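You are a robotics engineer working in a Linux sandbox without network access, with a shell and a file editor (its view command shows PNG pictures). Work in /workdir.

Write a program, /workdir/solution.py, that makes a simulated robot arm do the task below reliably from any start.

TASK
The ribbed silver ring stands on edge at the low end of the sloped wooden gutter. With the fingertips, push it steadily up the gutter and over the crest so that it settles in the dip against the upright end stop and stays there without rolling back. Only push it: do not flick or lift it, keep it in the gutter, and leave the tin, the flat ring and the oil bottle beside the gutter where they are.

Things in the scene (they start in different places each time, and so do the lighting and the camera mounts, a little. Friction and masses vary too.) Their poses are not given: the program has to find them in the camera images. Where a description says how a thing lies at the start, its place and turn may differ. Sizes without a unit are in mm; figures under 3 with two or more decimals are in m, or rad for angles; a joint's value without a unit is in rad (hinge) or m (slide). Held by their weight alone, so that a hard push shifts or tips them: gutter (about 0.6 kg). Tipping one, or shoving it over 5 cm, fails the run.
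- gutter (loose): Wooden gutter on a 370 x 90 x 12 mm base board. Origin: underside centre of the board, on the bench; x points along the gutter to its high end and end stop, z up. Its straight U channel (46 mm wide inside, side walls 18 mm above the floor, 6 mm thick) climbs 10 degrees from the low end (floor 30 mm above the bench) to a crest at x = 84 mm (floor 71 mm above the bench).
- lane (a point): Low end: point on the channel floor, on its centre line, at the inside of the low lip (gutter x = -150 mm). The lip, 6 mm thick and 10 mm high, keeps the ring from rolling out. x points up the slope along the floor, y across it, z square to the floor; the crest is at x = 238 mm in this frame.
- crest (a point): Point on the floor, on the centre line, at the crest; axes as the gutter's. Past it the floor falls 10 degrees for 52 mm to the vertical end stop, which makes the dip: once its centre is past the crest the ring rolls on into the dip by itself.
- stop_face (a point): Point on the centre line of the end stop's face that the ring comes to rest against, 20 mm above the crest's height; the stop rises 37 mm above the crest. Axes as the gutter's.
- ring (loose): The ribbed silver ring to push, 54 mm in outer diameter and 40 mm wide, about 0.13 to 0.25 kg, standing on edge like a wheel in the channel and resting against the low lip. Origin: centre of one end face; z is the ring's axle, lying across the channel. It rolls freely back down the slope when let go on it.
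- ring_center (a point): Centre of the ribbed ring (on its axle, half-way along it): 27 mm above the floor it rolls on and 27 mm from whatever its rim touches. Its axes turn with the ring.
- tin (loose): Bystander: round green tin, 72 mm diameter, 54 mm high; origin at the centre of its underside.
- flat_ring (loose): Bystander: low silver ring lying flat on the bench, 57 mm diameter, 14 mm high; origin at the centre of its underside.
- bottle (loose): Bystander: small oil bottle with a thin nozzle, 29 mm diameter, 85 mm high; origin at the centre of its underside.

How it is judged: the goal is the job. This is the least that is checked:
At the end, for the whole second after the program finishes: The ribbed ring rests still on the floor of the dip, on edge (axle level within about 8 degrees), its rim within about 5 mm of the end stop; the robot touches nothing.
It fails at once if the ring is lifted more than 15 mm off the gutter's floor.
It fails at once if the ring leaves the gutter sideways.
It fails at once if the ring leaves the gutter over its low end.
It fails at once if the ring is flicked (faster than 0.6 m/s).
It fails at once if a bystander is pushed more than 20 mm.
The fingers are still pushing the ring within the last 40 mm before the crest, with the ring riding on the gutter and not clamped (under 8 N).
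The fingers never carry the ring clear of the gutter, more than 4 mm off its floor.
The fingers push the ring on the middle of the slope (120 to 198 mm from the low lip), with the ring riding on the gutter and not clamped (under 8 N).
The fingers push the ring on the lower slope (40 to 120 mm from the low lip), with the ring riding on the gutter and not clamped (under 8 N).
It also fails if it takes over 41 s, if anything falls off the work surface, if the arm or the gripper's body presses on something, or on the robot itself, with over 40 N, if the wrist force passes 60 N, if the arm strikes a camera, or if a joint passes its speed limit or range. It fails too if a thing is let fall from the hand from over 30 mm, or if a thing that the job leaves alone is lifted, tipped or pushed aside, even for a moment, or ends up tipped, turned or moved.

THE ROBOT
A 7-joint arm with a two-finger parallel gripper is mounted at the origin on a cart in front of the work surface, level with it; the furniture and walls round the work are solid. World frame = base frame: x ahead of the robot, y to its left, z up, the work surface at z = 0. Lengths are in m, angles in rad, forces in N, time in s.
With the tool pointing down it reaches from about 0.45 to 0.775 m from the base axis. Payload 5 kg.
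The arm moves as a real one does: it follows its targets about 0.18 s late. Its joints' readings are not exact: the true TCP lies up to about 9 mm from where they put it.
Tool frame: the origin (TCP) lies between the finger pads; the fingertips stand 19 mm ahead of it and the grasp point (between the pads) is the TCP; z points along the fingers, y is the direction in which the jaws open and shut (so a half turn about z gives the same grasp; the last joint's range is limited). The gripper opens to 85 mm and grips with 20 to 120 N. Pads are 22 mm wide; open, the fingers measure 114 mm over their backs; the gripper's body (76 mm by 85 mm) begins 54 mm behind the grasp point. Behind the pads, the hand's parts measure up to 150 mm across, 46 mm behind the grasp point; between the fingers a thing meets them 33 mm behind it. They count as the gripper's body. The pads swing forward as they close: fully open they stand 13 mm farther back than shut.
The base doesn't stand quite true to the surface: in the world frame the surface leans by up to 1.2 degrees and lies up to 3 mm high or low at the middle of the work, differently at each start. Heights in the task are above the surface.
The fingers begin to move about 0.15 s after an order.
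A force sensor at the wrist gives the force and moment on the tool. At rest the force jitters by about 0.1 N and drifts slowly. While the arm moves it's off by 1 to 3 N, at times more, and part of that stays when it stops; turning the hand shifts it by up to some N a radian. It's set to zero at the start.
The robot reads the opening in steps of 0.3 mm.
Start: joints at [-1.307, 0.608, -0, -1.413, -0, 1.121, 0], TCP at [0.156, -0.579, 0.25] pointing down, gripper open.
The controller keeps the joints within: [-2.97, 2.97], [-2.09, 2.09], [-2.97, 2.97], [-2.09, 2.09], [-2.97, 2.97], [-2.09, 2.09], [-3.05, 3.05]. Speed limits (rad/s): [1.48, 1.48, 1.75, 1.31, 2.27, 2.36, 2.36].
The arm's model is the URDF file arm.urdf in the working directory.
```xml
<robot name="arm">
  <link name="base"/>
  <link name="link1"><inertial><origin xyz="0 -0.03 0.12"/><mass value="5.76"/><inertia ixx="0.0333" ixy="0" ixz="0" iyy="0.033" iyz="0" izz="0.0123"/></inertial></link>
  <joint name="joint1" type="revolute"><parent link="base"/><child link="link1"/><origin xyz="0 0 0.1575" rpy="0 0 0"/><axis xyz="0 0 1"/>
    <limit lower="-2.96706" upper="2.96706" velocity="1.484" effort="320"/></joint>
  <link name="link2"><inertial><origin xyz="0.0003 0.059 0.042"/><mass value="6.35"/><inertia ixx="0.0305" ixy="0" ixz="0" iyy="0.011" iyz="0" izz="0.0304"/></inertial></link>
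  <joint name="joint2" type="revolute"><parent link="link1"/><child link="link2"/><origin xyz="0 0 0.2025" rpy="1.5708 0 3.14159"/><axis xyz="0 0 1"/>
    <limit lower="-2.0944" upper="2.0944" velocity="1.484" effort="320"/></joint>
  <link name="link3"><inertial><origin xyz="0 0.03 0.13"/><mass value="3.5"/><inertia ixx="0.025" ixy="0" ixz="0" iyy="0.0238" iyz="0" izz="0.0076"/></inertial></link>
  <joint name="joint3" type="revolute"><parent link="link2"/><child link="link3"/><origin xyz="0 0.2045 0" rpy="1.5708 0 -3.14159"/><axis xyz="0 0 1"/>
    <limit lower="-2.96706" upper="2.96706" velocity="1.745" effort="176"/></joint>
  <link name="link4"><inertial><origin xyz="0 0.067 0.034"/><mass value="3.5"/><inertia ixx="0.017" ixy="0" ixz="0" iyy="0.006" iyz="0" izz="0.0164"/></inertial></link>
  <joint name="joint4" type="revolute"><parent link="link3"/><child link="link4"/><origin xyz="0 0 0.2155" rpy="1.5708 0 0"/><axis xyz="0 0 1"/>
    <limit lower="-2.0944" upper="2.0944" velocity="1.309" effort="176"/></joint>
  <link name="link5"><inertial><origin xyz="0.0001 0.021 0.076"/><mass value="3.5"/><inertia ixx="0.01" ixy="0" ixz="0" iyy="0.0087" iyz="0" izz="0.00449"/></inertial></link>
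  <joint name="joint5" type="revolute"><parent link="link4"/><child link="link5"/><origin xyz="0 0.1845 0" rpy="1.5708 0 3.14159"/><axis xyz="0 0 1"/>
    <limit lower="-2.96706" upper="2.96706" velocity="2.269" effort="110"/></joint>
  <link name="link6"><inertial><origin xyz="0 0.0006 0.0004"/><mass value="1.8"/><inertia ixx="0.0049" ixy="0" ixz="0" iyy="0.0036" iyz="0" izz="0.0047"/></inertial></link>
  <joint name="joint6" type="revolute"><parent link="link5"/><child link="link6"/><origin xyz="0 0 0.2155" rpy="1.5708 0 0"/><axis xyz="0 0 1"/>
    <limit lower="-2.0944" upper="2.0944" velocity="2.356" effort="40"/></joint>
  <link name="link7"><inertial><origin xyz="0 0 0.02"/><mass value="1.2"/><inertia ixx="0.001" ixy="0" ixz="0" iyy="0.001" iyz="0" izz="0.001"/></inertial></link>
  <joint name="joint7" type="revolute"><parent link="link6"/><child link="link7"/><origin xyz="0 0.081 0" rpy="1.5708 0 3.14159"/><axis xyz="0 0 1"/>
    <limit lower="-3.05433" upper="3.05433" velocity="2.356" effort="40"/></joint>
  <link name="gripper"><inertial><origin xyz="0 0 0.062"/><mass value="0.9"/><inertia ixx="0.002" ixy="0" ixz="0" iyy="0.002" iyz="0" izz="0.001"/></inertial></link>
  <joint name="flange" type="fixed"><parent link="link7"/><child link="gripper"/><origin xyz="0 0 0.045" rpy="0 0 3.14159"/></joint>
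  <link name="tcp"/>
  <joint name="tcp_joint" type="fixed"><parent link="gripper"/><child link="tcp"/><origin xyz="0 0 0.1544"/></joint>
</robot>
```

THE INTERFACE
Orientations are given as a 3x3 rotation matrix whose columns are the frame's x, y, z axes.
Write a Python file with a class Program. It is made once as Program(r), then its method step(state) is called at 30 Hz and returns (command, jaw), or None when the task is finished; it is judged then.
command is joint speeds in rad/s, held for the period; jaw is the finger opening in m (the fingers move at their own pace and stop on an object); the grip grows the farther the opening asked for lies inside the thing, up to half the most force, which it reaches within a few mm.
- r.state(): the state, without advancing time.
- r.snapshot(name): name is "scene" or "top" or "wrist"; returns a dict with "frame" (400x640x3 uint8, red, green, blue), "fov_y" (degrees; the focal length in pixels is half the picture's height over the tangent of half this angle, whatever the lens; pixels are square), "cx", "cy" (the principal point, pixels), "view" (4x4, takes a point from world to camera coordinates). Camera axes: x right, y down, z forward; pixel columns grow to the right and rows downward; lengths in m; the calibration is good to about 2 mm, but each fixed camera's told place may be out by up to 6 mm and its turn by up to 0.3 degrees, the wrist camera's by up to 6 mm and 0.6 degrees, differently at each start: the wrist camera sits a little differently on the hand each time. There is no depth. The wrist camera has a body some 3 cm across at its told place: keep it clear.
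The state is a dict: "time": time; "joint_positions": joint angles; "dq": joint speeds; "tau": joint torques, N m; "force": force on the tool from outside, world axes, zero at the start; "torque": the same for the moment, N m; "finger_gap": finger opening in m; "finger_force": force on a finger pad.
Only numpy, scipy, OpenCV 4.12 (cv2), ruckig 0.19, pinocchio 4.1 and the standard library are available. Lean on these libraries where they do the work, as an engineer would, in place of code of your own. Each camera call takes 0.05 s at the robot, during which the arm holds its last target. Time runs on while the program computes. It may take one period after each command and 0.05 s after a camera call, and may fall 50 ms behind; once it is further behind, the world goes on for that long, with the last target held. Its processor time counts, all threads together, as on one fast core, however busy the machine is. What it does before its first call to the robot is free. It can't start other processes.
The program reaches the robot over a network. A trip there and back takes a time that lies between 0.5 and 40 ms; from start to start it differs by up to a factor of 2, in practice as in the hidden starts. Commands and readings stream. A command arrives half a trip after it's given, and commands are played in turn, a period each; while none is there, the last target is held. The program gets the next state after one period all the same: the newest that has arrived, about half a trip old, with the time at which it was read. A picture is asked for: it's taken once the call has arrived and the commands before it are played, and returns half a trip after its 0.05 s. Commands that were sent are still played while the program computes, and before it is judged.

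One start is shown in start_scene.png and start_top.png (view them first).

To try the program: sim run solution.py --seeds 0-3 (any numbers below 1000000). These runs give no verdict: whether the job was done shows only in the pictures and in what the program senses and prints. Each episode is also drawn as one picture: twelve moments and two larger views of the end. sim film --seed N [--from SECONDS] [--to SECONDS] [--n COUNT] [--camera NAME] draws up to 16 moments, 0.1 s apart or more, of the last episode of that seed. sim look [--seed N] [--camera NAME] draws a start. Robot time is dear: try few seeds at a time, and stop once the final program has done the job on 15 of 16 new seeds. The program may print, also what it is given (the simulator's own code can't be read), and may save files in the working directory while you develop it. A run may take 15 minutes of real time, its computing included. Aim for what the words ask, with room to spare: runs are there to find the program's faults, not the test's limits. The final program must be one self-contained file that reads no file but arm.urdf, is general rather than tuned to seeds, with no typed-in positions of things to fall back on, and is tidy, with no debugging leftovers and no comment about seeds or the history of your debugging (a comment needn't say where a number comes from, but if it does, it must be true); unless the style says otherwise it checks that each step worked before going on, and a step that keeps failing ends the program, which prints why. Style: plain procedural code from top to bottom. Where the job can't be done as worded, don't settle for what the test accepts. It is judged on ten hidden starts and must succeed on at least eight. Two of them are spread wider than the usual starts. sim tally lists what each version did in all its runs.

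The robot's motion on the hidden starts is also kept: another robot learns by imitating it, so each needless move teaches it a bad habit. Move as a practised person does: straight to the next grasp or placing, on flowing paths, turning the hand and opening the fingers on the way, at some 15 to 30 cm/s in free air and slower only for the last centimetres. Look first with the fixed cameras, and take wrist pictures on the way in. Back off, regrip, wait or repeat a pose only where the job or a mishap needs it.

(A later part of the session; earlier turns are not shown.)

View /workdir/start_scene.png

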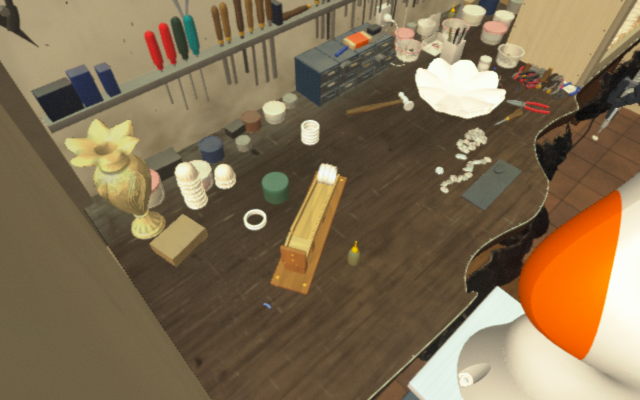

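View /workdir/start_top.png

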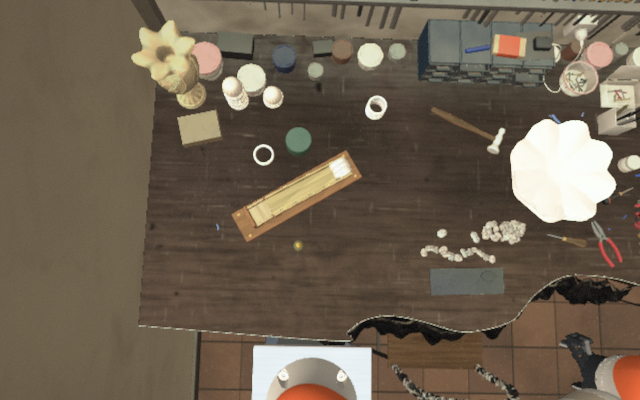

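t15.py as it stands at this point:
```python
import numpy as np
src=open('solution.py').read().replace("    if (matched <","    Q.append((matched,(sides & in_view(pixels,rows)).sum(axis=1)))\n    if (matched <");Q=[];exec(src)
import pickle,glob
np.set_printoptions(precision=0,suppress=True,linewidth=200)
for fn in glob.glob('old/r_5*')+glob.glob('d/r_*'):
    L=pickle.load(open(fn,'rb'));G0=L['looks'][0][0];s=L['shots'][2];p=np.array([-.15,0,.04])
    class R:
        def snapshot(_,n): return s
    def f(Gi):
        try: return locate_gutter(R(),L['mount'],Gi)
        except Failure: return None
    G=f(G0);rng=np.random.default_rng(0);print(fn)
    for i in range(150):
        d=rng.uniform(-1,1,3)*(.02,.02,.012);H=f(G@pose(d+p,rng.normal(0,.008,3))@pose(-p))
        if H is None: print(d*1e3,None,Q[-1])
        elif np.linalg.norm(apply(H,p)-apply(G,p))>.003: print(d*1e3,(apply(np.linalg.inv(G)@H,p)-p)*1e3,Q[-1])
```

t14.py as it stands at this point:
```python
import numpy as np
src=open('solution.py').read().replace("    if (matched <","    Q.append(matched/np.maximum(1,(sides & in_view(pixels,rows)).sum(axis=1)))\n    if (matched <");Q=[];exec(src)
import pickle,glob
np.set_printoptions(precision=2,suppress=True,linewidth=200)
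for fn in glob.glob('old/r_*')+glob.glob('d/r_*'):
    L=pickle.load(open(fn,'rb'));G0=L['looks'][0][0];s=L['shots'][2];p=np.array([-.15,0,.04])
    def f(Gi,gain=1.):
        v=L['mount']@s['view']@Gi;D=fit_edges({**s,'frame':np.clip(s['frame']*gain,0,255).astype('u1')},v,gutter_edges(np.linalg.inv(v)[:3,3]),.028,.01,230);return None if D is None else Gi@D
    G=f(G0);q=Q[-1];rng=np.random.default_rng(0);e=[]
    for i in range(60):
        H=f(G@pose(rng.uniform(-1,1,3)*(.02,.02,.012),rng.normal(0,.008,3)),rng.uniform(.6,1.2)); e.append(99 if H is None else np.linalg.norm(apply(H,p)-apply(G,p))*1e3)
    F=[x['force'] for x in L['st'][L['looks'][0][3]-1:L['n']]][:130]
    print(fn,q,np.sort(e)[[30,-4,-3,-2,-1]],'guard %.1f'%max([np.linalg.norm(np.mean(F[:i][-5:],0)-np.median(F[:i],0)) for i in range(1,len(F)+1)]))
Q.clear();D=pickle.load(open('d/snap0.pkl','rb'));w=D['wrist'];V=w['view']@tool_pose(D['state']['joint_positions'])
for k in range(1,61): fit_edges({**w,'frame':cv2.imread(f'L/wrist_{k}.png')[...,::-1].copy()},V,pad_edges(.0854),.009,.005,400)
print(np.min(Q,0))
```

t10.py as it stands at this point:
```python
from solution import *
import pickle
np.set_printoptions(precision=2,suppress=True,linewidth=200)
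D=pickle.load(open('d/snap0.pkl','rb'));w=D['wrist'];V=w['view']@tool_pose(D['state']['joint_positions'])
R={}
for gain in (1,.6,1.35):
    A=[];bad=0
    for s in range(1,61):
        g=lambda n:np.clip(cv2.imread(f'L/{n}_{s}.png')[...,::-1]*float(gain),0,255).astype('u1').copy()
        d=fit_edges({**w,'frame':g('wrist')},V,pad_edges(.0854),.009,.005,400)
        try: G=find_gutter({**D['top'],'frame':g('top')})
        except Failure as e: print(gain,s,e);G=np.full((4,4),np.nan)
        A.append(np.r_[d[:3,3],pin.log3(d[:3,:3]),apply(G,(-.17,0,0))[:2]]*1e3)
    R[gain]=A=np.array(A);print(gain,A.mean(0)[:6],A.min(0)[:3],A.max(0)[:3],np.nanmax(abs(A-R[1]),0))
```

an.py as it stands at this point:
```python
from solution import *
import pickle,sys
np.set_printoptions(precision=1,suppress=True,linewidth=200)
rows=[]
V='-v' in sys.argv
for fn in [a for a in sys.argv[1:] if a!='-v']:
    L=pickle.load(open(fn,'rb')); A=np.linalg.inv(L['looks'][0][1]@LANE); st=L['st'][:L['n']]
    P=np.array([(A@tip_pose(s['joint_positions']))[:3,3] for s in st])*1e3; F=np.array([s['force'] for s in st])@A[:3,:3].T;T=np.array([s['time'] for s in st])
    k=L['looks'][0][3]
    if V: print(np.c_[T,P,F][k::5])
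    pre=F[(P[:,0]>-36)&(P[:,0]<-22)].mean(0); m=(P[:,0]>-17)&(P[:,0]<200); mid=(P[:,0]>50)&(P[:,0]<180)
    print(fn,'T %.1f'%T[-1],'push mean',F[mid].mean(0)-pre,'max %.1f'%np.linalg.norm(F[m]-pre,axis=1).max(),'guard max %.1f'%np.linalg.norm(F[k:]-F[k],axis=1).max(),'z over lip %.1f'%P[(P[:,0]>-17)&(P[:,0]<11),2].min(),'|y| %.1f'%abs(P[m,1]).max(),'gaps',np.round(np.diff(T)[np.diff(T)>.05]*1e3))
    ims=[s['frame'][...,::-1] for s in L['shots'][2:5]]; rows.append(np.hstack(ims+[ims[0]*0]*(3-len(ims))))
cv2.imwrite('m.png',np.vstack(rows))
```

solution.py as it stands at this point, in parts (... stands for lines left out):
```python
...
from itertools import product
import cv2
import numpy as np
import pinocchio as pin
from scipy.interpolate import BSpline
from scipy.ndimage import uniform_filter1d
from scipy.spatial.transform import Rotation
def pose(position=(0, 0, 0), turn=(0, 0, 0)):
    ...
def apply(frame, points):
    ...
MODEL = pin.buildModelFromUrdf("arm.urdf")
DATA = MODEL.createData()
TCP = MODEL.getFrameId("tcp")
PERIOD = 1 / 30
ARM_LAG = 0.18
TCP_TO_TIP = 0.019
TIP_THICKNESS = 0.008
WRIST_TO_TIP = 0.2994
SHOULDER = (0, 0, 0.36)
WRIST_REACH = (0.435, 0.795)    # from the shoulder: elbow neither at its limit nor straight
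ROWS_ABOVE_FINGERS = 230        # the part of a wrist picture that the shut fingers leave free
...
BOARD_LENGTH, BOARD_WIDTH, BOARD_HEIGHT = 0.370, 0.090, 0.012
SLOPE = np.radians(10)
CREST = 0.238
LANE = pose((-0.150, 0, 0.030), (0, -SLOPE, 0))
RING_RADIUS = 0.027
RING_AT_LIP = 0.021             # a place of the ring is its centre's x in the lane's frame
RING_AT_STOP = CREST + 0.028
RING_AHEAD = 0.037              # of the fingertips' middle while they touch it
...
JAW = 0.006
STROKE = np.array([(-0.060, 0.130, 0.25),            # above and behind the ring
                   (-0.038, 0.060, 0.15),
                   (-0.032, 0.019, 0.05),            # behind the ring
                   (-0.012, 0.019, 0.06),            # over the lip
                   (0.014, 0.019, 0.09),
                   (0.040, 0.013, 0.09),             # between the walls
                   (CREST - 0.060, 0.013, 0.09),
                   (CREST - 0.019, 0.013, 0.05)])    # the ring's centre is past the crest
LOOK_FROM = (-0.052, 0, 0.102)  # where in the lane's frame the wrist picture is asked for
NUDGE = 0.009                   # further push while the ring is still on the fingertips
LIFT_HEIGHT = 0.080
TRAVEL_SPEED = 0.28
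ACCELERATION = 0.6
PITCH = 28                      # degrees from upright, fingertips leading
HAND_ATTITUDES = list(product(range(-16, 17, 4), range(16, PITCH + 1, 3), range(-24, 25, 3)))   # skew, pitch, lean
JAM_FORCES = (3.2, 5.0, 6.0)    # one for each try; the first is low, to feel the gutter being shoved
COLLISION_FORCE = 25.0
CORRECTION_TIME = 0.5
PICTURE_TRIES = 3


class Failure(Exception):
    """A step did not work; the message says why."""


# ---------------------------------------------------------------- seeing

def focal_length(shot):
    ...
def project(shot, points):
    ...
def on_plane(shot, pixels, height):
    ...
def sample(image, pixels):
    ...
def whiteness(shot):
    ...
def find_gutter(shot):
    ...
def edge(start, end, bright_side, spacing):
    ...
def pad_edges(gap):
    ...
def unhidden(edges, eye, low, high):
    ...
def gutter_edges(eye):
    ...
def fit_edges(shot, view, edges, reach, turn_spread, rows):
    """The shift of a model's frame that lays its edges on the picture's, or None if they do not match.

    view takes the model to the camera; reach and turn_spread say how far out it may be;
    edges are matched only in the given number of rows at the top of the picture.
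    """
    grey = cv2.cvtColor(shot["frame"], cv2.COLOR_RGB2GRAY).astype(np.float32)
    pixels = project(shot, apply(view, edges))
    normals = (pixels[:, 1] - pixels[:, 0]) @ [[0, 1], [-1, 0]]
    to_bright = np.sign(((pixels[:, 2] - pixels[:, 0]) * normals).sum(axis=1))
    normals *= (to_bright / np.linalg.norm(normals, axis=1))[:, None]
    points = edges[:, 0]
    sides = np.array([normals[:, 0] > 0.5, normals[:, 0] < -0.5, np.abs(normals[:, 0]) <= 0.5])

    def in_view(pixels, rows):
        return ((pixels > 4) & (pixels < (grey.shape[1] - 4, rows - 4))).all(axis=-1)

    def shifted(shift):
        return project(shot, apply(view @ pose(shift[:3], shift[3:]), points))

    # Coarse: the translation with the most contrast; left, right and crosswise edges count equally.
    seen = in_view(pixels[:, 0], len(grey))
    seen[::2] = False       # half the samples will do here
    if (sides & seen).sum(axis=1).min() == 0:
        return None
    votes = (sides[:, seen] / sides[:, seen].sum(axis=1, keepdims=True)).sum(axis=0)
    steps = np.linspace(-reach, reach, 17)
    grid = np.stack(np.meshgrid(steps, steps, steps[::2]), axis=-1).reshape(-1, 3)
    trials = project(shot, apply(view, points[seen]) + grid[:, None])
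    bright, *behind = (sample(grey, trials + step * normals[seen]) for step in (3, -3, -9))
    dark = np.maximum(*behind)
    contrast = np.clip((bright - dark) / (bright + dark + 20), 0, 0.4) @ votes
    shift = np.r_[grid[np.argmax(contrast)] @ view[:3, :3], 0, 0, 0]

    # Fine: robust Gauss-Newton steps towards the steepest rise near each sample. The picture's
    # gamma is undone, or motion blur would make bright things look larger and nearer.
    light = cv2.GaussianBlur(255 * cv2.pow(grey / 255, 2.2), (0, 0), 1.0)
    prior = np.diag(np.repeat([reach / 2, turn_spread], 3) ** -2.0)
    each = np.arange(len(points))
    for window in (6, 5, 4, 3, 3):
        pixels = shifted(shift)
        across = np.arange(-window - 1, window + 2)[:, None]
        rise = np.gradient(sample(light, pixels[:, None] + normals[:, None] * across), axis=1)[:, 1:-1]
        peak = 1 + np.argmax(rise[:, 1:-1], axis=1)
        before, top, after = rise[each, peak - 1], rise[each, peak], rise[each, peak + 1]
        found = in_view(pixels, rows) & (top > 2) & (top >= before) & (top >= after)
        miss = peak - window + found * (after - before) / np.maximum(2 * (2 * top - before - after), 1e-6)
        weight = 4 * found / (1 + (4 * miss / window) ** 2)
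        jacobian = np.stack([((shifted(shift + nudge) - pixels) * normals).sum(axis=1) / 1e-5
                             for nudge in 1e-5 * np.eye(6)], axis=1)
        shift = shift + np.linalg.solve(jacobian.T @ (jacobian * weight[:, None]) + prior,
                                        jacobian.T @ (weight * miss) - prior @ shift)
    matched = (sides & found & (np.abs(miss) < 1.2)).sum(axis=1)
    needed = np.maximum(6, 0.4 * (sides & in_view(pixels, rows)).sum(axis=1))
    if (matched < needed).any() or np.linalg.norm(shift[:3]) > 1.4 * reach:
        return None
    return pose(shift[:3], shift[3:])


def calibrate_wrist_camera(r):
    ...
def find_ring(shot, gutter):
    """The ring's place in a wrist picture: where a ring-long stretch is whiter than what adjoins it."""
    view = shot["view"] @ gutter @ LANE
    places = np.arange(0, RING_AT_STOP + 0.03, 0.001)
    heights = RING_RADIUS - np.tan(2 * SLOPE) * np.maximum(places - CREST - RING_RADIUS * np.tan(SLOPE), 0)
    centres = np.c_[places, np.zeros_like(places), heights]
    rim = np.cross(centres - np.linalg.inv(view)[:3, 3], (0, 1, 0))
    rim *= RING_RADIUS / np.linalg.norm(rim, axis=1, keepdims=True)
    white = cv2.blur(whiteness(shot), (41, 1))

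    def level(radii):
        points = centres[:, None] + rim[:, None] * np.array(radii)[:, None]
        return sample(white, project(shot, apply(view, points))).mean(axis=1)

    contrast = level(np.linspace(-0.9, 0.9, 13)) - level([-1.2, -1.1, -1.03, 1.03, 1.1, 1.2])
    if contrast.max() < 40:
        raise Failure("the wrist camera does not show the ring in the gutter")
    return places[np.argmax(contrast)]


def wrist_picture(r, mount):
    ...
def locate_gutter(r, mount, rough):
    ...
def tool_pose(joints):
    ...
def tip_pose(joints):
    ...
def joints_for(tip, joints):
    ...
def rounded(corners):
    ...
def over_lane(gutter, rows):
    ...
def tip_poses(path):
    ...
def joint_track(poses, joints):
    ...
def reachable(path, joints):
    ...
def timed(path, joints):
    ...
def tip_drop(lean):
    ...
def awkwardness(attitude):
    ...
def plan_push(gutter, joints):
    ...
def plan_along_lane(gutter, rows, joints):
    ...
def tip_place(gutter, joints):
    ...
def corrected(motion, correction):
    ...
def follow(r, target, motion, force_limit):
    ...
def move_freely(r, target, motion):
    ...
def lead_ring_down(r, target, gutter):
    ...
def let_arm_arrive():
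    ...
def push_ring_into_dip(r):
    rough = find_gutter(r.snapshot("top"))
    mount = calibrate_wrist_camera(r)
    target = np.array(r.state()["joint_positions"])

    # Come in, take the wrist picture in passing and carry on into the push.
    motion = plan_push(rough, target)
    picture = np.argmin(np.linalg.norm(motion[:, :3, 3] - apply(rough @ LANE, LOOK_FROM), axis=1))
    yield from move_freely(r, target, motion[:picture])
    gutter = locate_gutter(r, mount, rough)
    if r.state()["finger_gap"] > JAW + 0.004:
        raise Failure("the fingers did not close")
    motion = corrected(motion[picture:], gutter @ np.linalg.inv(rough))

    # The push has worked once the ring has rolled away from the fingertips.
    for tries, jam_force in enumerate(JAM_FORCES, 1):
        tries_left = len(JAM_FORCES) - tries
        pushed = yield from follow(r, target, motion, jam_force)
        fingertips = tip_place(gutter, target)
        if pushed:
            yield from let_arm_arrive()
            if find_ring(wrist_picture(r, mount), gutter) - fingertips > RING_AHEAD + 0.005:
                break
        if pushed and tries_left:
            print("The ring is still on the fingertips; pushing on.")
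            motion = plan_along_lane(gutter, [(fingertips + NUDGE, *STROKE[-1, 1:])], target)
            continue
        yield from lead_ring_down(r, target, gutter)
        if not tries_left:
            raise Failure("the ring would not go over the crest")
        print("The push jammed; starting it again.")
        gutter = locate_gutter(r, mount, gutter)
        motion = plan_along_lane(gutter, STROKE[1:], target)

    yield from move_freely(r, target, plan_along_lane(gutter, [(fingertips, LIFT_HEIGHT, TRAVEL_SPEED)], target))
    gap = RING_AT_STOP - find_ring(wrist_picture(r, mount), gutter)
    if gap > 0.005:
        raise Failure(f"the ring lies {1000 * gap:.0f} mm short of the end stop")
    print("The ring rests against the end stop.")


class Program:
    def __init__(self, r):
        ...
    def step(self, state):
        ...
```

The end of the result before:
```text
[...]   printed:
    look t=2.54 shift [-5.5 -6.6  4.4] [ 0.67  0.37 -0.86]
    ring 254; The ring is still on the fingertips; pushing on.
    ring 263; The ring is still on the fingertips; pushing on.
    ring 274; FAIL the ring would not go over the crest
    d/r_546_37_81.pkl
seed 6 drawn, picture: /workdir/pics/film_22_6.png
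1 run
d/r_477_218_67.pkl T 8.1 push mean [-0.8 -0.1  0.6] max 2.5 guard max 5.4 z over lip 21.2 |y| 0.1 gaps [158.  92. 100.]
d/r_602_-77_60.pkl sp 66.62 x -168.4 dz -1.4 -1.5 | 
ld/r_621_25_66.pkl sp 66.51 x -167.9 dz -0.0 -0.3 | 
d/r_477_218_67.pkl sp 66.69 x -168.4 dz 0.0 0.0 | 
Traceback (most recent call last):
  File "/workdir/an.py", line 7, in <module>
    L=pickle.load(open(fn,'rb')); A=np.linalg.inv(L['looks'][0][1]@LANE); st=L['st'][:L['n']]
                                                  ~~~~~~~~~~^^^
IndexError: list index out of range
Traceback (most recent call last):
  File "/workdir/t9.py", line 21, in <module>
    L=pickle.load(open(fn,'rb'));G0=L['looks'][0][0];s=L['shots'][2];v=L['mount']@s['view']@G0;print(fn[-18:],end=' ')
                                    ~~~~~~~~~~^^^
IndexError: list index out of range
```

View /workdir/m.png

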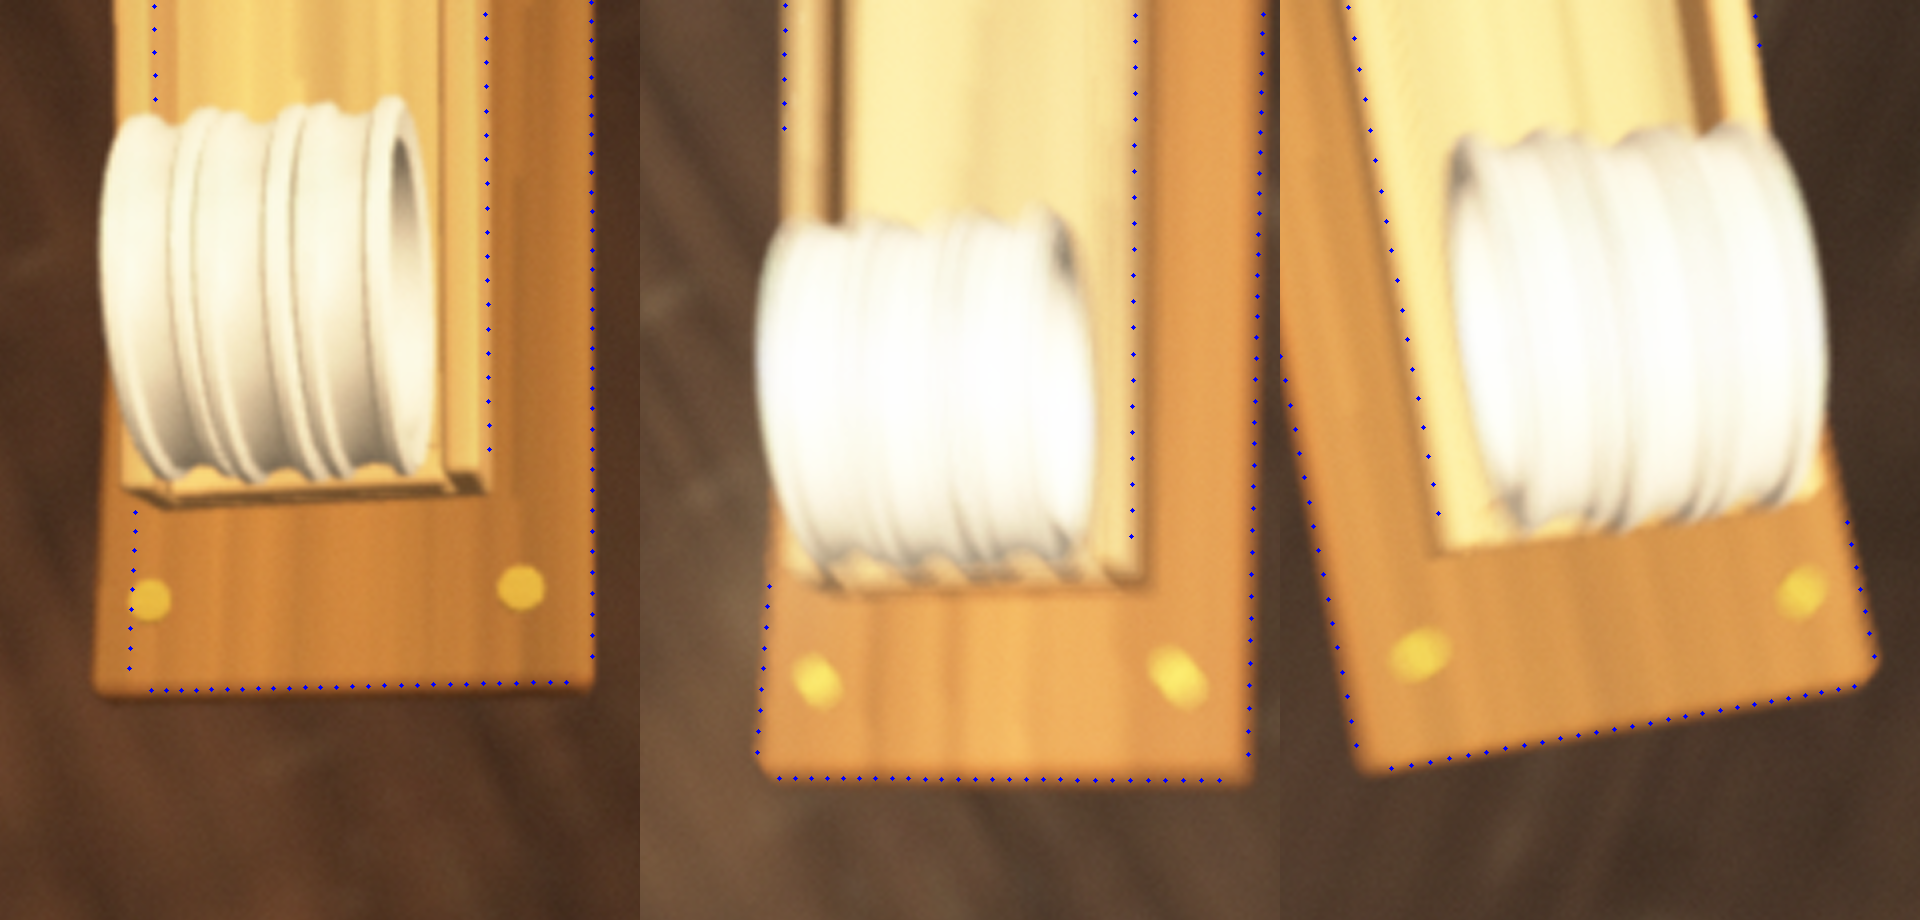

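```bash
cd /workdir; rm d/r_516*; python3 - <<'E'
s=open('solution.py').read()
def rep(a,b):
    global s
    assert s.count(a)==1,a
    s=s.replace(a,b)
rep('''    bright, *behind = (sample(grey, trials + step * normals[seen]) for step in (3, -3, -9))
    dark = np.maximum(*behind)
''','''    red = shot["frame"][..., 0].astype(np.float32)      # in red, wood and silver look alike: only outlines stand out
    bright, *behind = (sample(red, trials + step * normals[seen]) for step in (4, -4, -9))
    dark = np.maximum(*behind)
''')
rep("for window in (6, 5, 4, 3, 3)","for window in (7, 6, 4, 3, 3)")
open('solution.py','w').write(s)
E
python3 t15.py; python3 t14.py; python3 t10.py; python3 an.py -v d/r_546* | head -32;  python3 an.py d/r_*
```

View /workdir/m.png

```text
old/r_590_-94_123.pkl
old/r_533_195_58.pkl
d/r_477_218_67.pkl
d/r_546_37_81.pkl
old/r_477_218_67.pkl [1. 1. 1.] [0.2  0.46 0.47 0.52 1.24] guard 0.0
old/r_621_25_66.pkl [1. 1. 1.] [0.1  0.55 0.58 0.65 0.66] guard 1.7
old/r_590_-94_123.pkl [1. 1. 1.] [0.23 0.77 0.83 0.88 0.9 ] guard 1.7
old/r_533_195_58.pkl [1. 1. 1.] [0.23 1.1  1.34 1.35 1.48] guard 1.2
old/r_441_46_91.pkl [1. 1. 1.] [0.1  1.09 1.19 1.2  1.27] guard 1.7
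old/r_602_-77_60.pkl [1. 1. 1.] [0.24 0.74 0.76 0.77 0.83] guard 1.7
old/r_474_37_95.pkl [1. 1. 1.] [0.19 0.55 0.57 0.61 0.62] guard 1.6
d/r_477_218_67.pkl [1. 1. 1.] [0.19 0.46 0.48 0.51 1.24] guard 1.6
d/r_546_37_81.pkl [1. 1. 1.] [0.19 0.49 0.54 0.58 0.62] guard 2.1
[0.81 0.62 0.86]
1 [ 0.39 -0.28 -0.35 -3.44  0.5  -1.41] [-4.53 -5.27 -5.21] [5.7  4.42 4.66] [0. 0. 0. 0. 0. 0. 0. 0.]
0.6 [ 0.39 -0.28 -0.36 -3.52  0.42 -1.45] [-4.53 -5.27 -5.22] [5.7  4.42 4.66] [0.03 0.02 0.03 1.48 1.09 1.07 1.06 0.81]
1.35 [ 0.37 -0.29 -0.25 -3.69  3.9  -1.35] [-4.53 -5.28 -5.1 ] [5.61 4.42 4.9 ] [0.2  0.05 0.24 1.31 5.04 1.22 1.66 0.81]
[[  2.6 -69.6  10.8 116.5   1.3  -2.    0.1]
 [  2.7 -51.9   7.1  96.3   0.4  -0.4   0.1]
 [  2.9 -42.6   4.   67.4  -0.1   1.5  -0.9]
 [  3.1 -39.    1.3  40.4   0.3  -0.   -0.2]
 [  3.2 -36.2   0.3  21.2  -0.2   0.3   0.1]
 [  3.4 -31.4   0.1   9.8   0.    0.9  -0.3]
 [  3.6 -23.6   0.1   5.3  -1.2   0.3  -0.2]
 [  3.7 -14.    0.    4.4  -3.1   0.9  -0.4]
 [  3.9  -2.8  -0.    4.1  -1.8   0.6  -0.9]
 [  4.1  10.4  -0.1   3.2  -2.6   1.    0. ]
 [  4.2  24.7  -0.1   1.2  -1.6  -0.   -0.6]
 [  4.4  39.6  -0.1  -0.3  -1.7   0.7   0.2]
 [  4.6  54.4  -0.1  -1.   -2.6   0.5   1.2]
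 [  4.7  69.4  -0.1  -1.5  -1.8   0.4   1. ]
 [  4.9  84.4  -0.1  -1.6  -1.6  -0.1   0. ]
 [  5.1  99.5  -0.1  -1.7  -1.4  -0.1   0.1]
 [  5.2 114.5  -0.1  -1.8  -1.7   0.7  -0.2]
 [  5.4 129.4  -0.   -1.8  -1.   -0.3  -0.2]
 [  5.6 144.   -0.1  -1.8  -1.5  -0.3   1.2]
 [  5.7 158.1  -0.1  -1.8  -0.8   1.    0.7]
 [  5.9 171.6  -0.   -1.8  -1.    0.5   0.2]
 [  6.1 184.2  -0.1  -1.8  -0.9   1.    1.1]
 [  6.2 195.8  -0.   -1.8  -0.2   0.5   1.1]
 [  6.4 206.1   0.   -1.8  -0.2   0.7  -0.1]
 [  6.6 213.3   0.   -1.8  -0.9   0.4  -0.1]
 [  6.8 216.1   0.   -1.8  -0.9   0.2   0.3]
 [  7.  216.7  -0.1  -1.7  -1.4   0.4   0.4]
 [  7.1 220.9   0.   -1.8  -1.    0.2   0.3]
 [  7.3 224.4   0.   -1.7  -0.6   0.4   0.5]
 [  7.5 225.3  -0.   -1.6  -1.3   0.2   0.3]
 [  7.7 227.8   0.   -1.7  -0.8   0.5   0.5]
 [  7.9 232.5   0.   -1.7  -0.5   0.5   0.6]
d/r_477_218_67.pkl T 8.1 push mean [-0.8 -0.1  0.6] max 2.5 guard max 5.4 z over lip 21.2 |y| 0.1 gaps [158.  92. 100.]
d/r_546_37_81.pkl T 12.8 push mean [-0.2  0.1  0.4] max 2.5 guard max 5.3 z over lip 3.2 |y| 0.2 gaps [150.  92. 100. 100. 100.]
```

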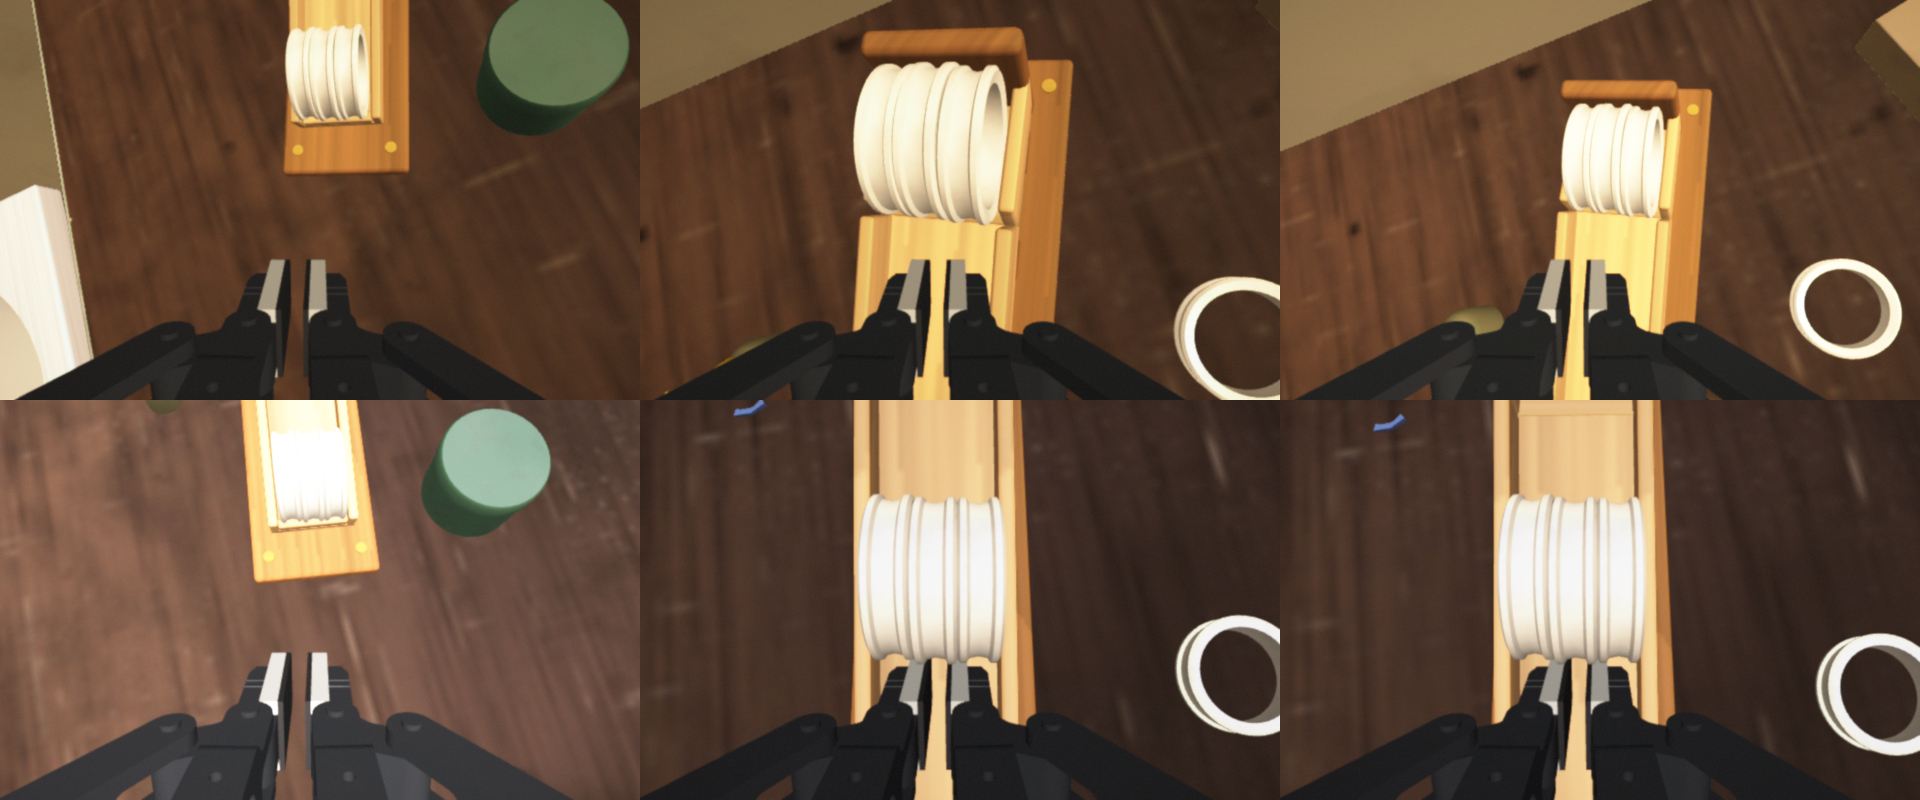

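```bash
cd /workdir; mv d/r_* old/; python3 - <<'E'
s=open('solution.py').read()
def rep(a,b):
    global s
    assert s.count(a)==1,a
    s=s.replace(a,b)
rep("JAM_FORCES = (3.2, 5.0, 6.0)    # one for each try; the first is low, to feel the gutter being shoved\n","JAM_FORCE = 4.5\n")
rep('''    for tries, jam_force in enumerate(JAM_FORCES, 1):
        tries_left = len(JAM_FORCES) - tries
        pushed = yield from follow(r, target, motion, jam_force)
''','''    for tries_left in reversed(range(PUSH_TRIES)):
        pushed = yield from follow(r, target, motion, JAM_FORCE)
''')
rep("PICTURE_TRIES = 3\n","PICTURE_TRIES = 3\nPUSH_TRIES = 4\n")
rep("RING_AT_STOP + 0.03,","RING_AT_STOP + 0.05,")
open('solution.py','w').write(s)
E
(cat solution.py; echo "TOUCH=False; HAND_ATTITUDES=[(-12,16,-24)]"; cat hook.py) > dev.py; sim run dev.py --seeds 44; python3 an.py d/r_*; python3 t9.py x | tail -1
sim run solution.py --seeds 2000-2003; sim film --seed 2000 --n 2 --camera top
```

```text
seed 44: ran (10.63 s)
  peaks (forces smoothed over 0.04 s; joint_speed as a share of its limit): {'wrist_N': 2.22, 'joint_speed': 0.7}
  printed:
    look t=2.98 shift [-6.9  3.2  5.8] [-0.01  0.04 -0.22]
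    ring 258; The ring is still on the fingertips; pushing on.
    ring 269; The ring is still on the fingertips; pushing on.
    ring 289; ring 289; The ring rests against the end stop.
    d/r_590_-94_123.pkl
seed 44 drawn, picture: /workdir/pics/film_23_44.png
1 run
d/r_590_-94_123.pkl T 9.3 push mean [-0.9 -0.1  0.5] max 3.2 guard max 2.9 z over lip 23.0 |y| 625.9 gaps [150. 100. 100. 100.  92.]
/r_590_-94_123.pkl sp 67.10 x -167.8 dz 0.0 0.0 | 
seed 2000: ran (9.32 s)
  peaks (forces smoothed over 0.04 s; joint_speed as a share of its limit): {'wrist_N': 2.29, 'joint_speed': 0.62}
  printed:
    The ring rests against the end stop.
seed 2001: ran (9.52 s)
  peaks (forces smoothed over 0.04 s; joint_speed as a share of its limit): {'wrist_N': 2.59, 'joint_speed': 0.68}
  printed:
    The ring rests against the end stop.
seed 2002: ran (9.51 s)
  peaks (forces smoothed over 0.04 s; joint_speed as a share of its limit): {'wrist_N': 2.01, 'joint_speed': 0.46}
  printed:
    The ring rests against the end stop.
seed 2003: ran (9.76 s, 0.05 s of it while the program computed)
  peaks (forces smoothed over 0.04 s; joint_speed as a share of its limit): {'wrist_N': 2.42, 'joint_speed': 0.62}
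  printed:
    The ring rests against the end stop.
seed 2000 drawn, picture: /workdir/pics/film_27_2000.png
seed 2001 drawn, picture: /workdir/pics/film_27_2001.png
seed 2002 drawn, picture: /workdir/pics/film_27_2002.png
seed 2003 drawn, picture: /workdir/pics/film_27_2003.png
4 run
picture: /workdir/pics/part_1_2000.png
```

```bash
cd /workdir; sim run solution.py --seeds 2004-2009 | grep -v -e drawn -e printed; python3 -c "
import cv2;print(cv2.imread('pics/part_1_2000.png').shape)"
```

View /workdir/pics/film_27_2003.png

```text
seed 2004: ran (9.01 s)
  peaks (forces smoothed over 0.04 s; joint_speed as a share of its limit): {'wrist_N': 2.52, 'joint_speed': 0.7}
    The ring rests against the end stop.
seed 2005: ran (9.68 s)
  peaks (forces smoothed over 0.04 s; joint_speed as a share of its limit): {'wrist_N': 2.48, 'joint_speed': 0.63}
    The ring rests against the end stop.
seed 2006: ran (9.22 s)
  peaks (forces smoothed over 0.04 s; joint_speed as a share of its limit): {'wrist_N': 2.13, 'joint_speed': 0.62}
    The ring rests against the end stop.
seed 2007: ran (9.42 s)
  peaks (forces smoothed over 0.04 s; joint_speed as a share of its limit): {'wrist_N': 2.39, 'joint_speed': 0.62}
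    The ring rests against the end stop.
seed 2008: ran (8.92 s)
  peaks (forces smoothed over 0.04 s; joint_speed as a share of its limit): {'wrist_N': 2.02, 'joint_speed': 0.68}
    The ring rests against the end stop.
seed 2009: ran (9.32 s)
  peaks (forces smoothed over 0.04 s; joint_speed as a share of its limit): {'wrist_N': 2.22, 'joint_speed': 0.61}
    The ring rests against the end stop.
6 run
(450, 1200, 3)
```

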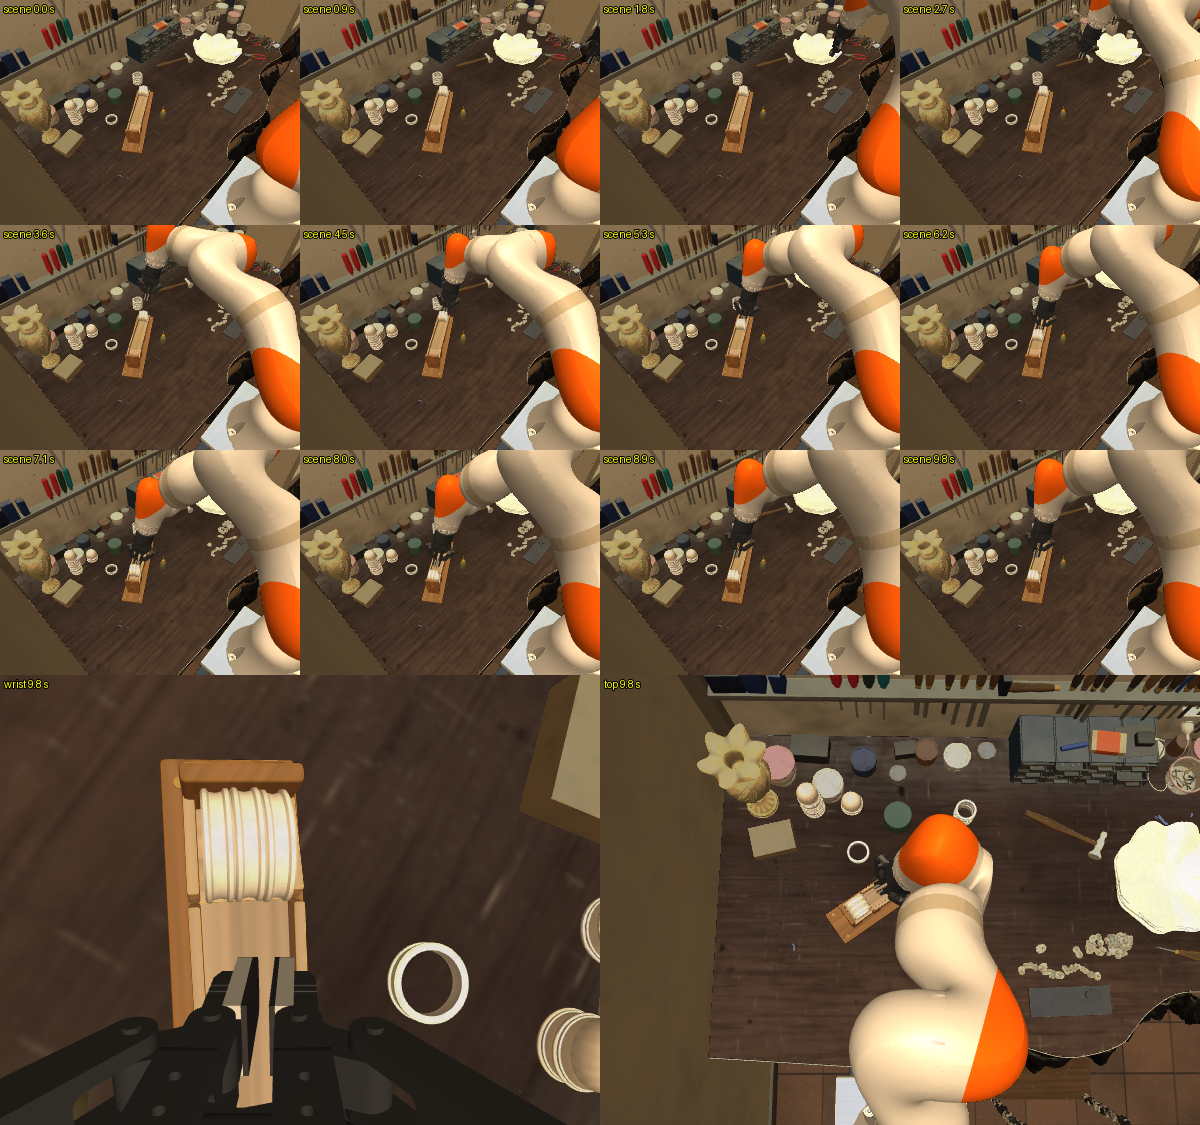

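```bash
cd /workdir; sim run solution.py --seeds 2010-2015 | grep -v -e drawn -e printed; python3 - <<'E'
import cv2,glob,numpy as np
T=[]
for s in range(2000,2016):
    im=cv2.imread(glob.glob(f'pics/film_*_{s}.png')[0])
    a,b=im[:225,:300],im[450:675,900:]
    d=np.dstack([b[...,2],b[...,2],a[...,2]])[60:200,70:210]
    w=im[675:1035,130:370].copy();cv2.putText(w,str(s),(5,20),0,.6,(255,255,255),1)
    T.append(np.hstack([cv2.resize(w,(192,288),interpolation=cv2.INTER_AREA),cv2.resize(d,(288,288),interpolation=cv2.INTER_CUBIC)]))
cv2.imwrite('m.png',np.vstack([np.hstack(T[i:i+4]) for i in range(0,16,4)]))
E
sim tally
```

View /workdir/m.png

```text
seed 2010: ran (8.98 s)
  peaks (forces smoothed over 0.04 s; joint_speed as a share of its limit): {'wrist_N': 2.17, 'joint_speed': 0.69}
    The ring rests against the end stop.
seed 2011: ran (8.72 s)
  peaks (forces smoothed over 0.04 s; joint_speed as a share of its limit): {'wrist_N': 2.17, 'joint_speed': 0.7}
    The ring rests against the end stop.
seed 2012: ran (8.75 s)
  peaks (forces smoothed over 0.04 s; joint_speed as a share of its limit): {'wrist_N': 2.32, 'joint_speed': 0.7}
    The ring rests against the end stop.
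seed 2013: ran (9.72 s)
  peaks (forces smoothed over 0.04 s; joint_speed as a share of its limit): {'wrist_N': 2.4, 'joint_speed': 0.66}
    The ring rests against the end stop.
seed 2014: ran (9.22 s)
  peaks (forces smoothed over 0.04 s; joint_speed as a share of its limit): {'wrist_N': 2.27, 'joint_speed': 0.66}
    The ring rests against the end stop.
seed 2015: ran (9.18 s)
  peaks (forces smoothed over 0.04 s; joint_speed as a share of its limit): {'wrist_N': 2.56, 'joint_speed': 0.7}
    The ring rests against the end stop.
6 run
versions 1-1: 2 runs
version 2, gather.py: 3 runs, on seeds 1-3; peak wrist force 2 N, highest fall 0 mm, largest shift of a thing to be left alone 0 mm
version 3, dev.py: 2 runs, on seeds 2-3; peak wrist force 18 N, highest fall 0 mm, largest shift of a thing to be left alone 0 mm
version 4, dev.py: 3 runs, on seeds 19-20,44; peak wrist force 2 N, highest fall 0 mm, largest shift of a thing to be left alone 0 mm
version 5, dev.py: 2 runs, on seeds 19,44; peak wrist force 15 N, highest fall 0 mm, largest shift of a thing to be left alone 0 mm
version 6, dev.py: 1 runs, on seeds 12; peak wrist force 2 N, highest fall 0 mm, largest shift of a thing to be left alone 0 mm
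version 7, solution.py: 5 runs, on seeds 141,1000-1003; peak wrist force 68 N, highest fall 0 mm, largest shift of a thing to be left alone 0 mm
version 8, dev.py: 1 runs, on seeds 141; peak wrist force 2 N, highest fall 0 mm, largest shift of a thing to be left alone 0 mm
version 9, dev.py: 1 runs, on seeds 141; peak wrist force 2 N, highest fall 0 mm, largest shift of a thing to be left alone 0 mm
version 10, dev.py: 1 runs, on seeds 43; peak wrist force 0 N, highest fall 0 mm, largest shift of a thing to be left alone 0 mm
version 11, dev.py: 1 runs, on seeds 6; peak wrist force 2 N, highest fall 0 mm, largest shift of a thing to be left alone 0 mm
version 12, dev.py: 1 runs, on seeds 44; peak wrist force 2 N, highest fall 0 mm, largest shift of a thing to be left alone 0 mm
version 13, solution.py as it stands: 16 runs, on seeds 2000-2015; peak wrist force 3 N, highest fall 0 mm, largest shift of a thing to be left alone 0 mm
```

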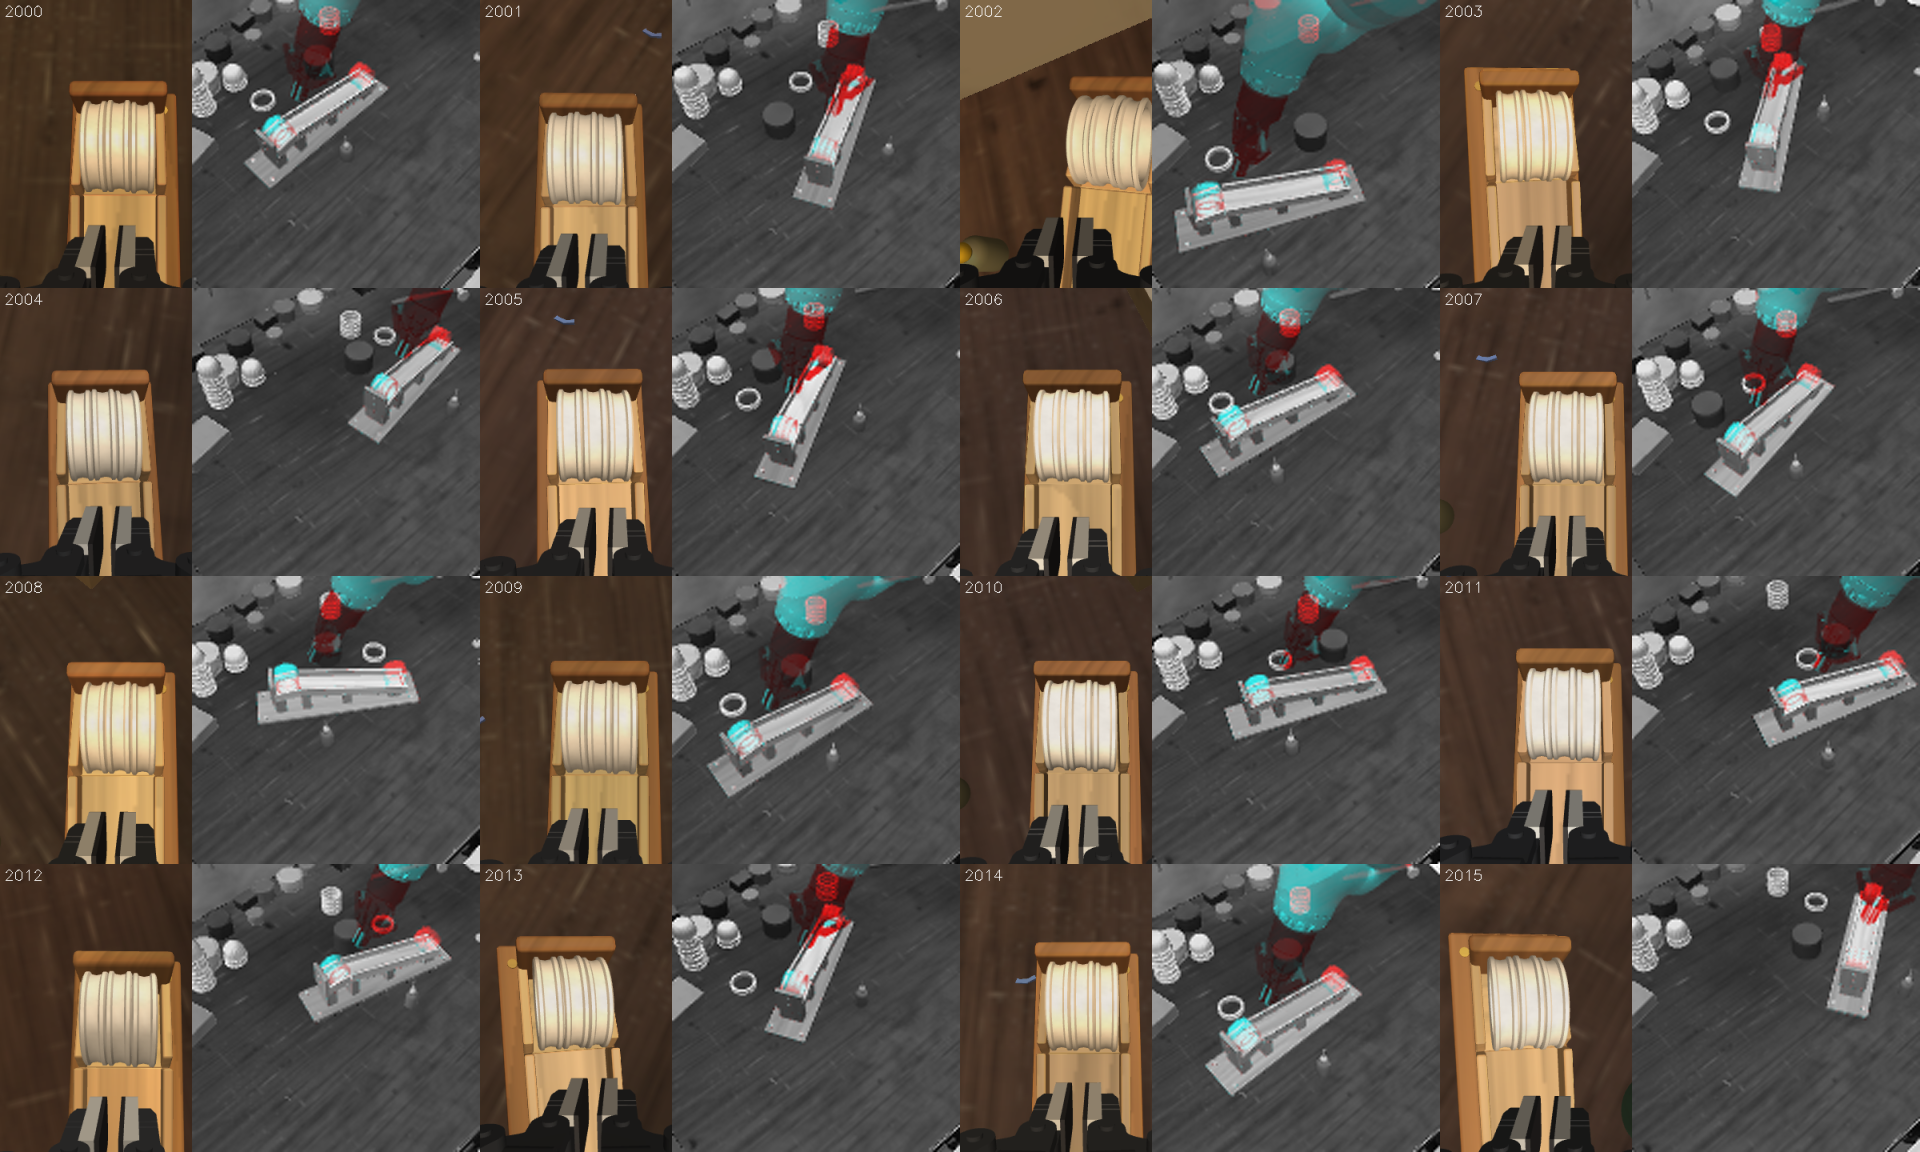

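```bash
cd /workdir; rm -rf t.py t[0-9]*.py an.py base.py vis.py gather.py snap.py hook.py dev.py m.png L d old __pycache__; ls; grep -n -i -E "seed|debug|pickle|open\(" solution.py; wc -l solution.py; sim tally | tail -1
```

```text
arm.urdf
pics
solution.py
start_scene.png
start_top.png
506 solution.py
version 13, solution.py as it stands: 16 runs, on seeds 2000-2015; peak wrist force 3 N, highest fall 0 mm, largest shift of a thing to be left alone 0 mm
```

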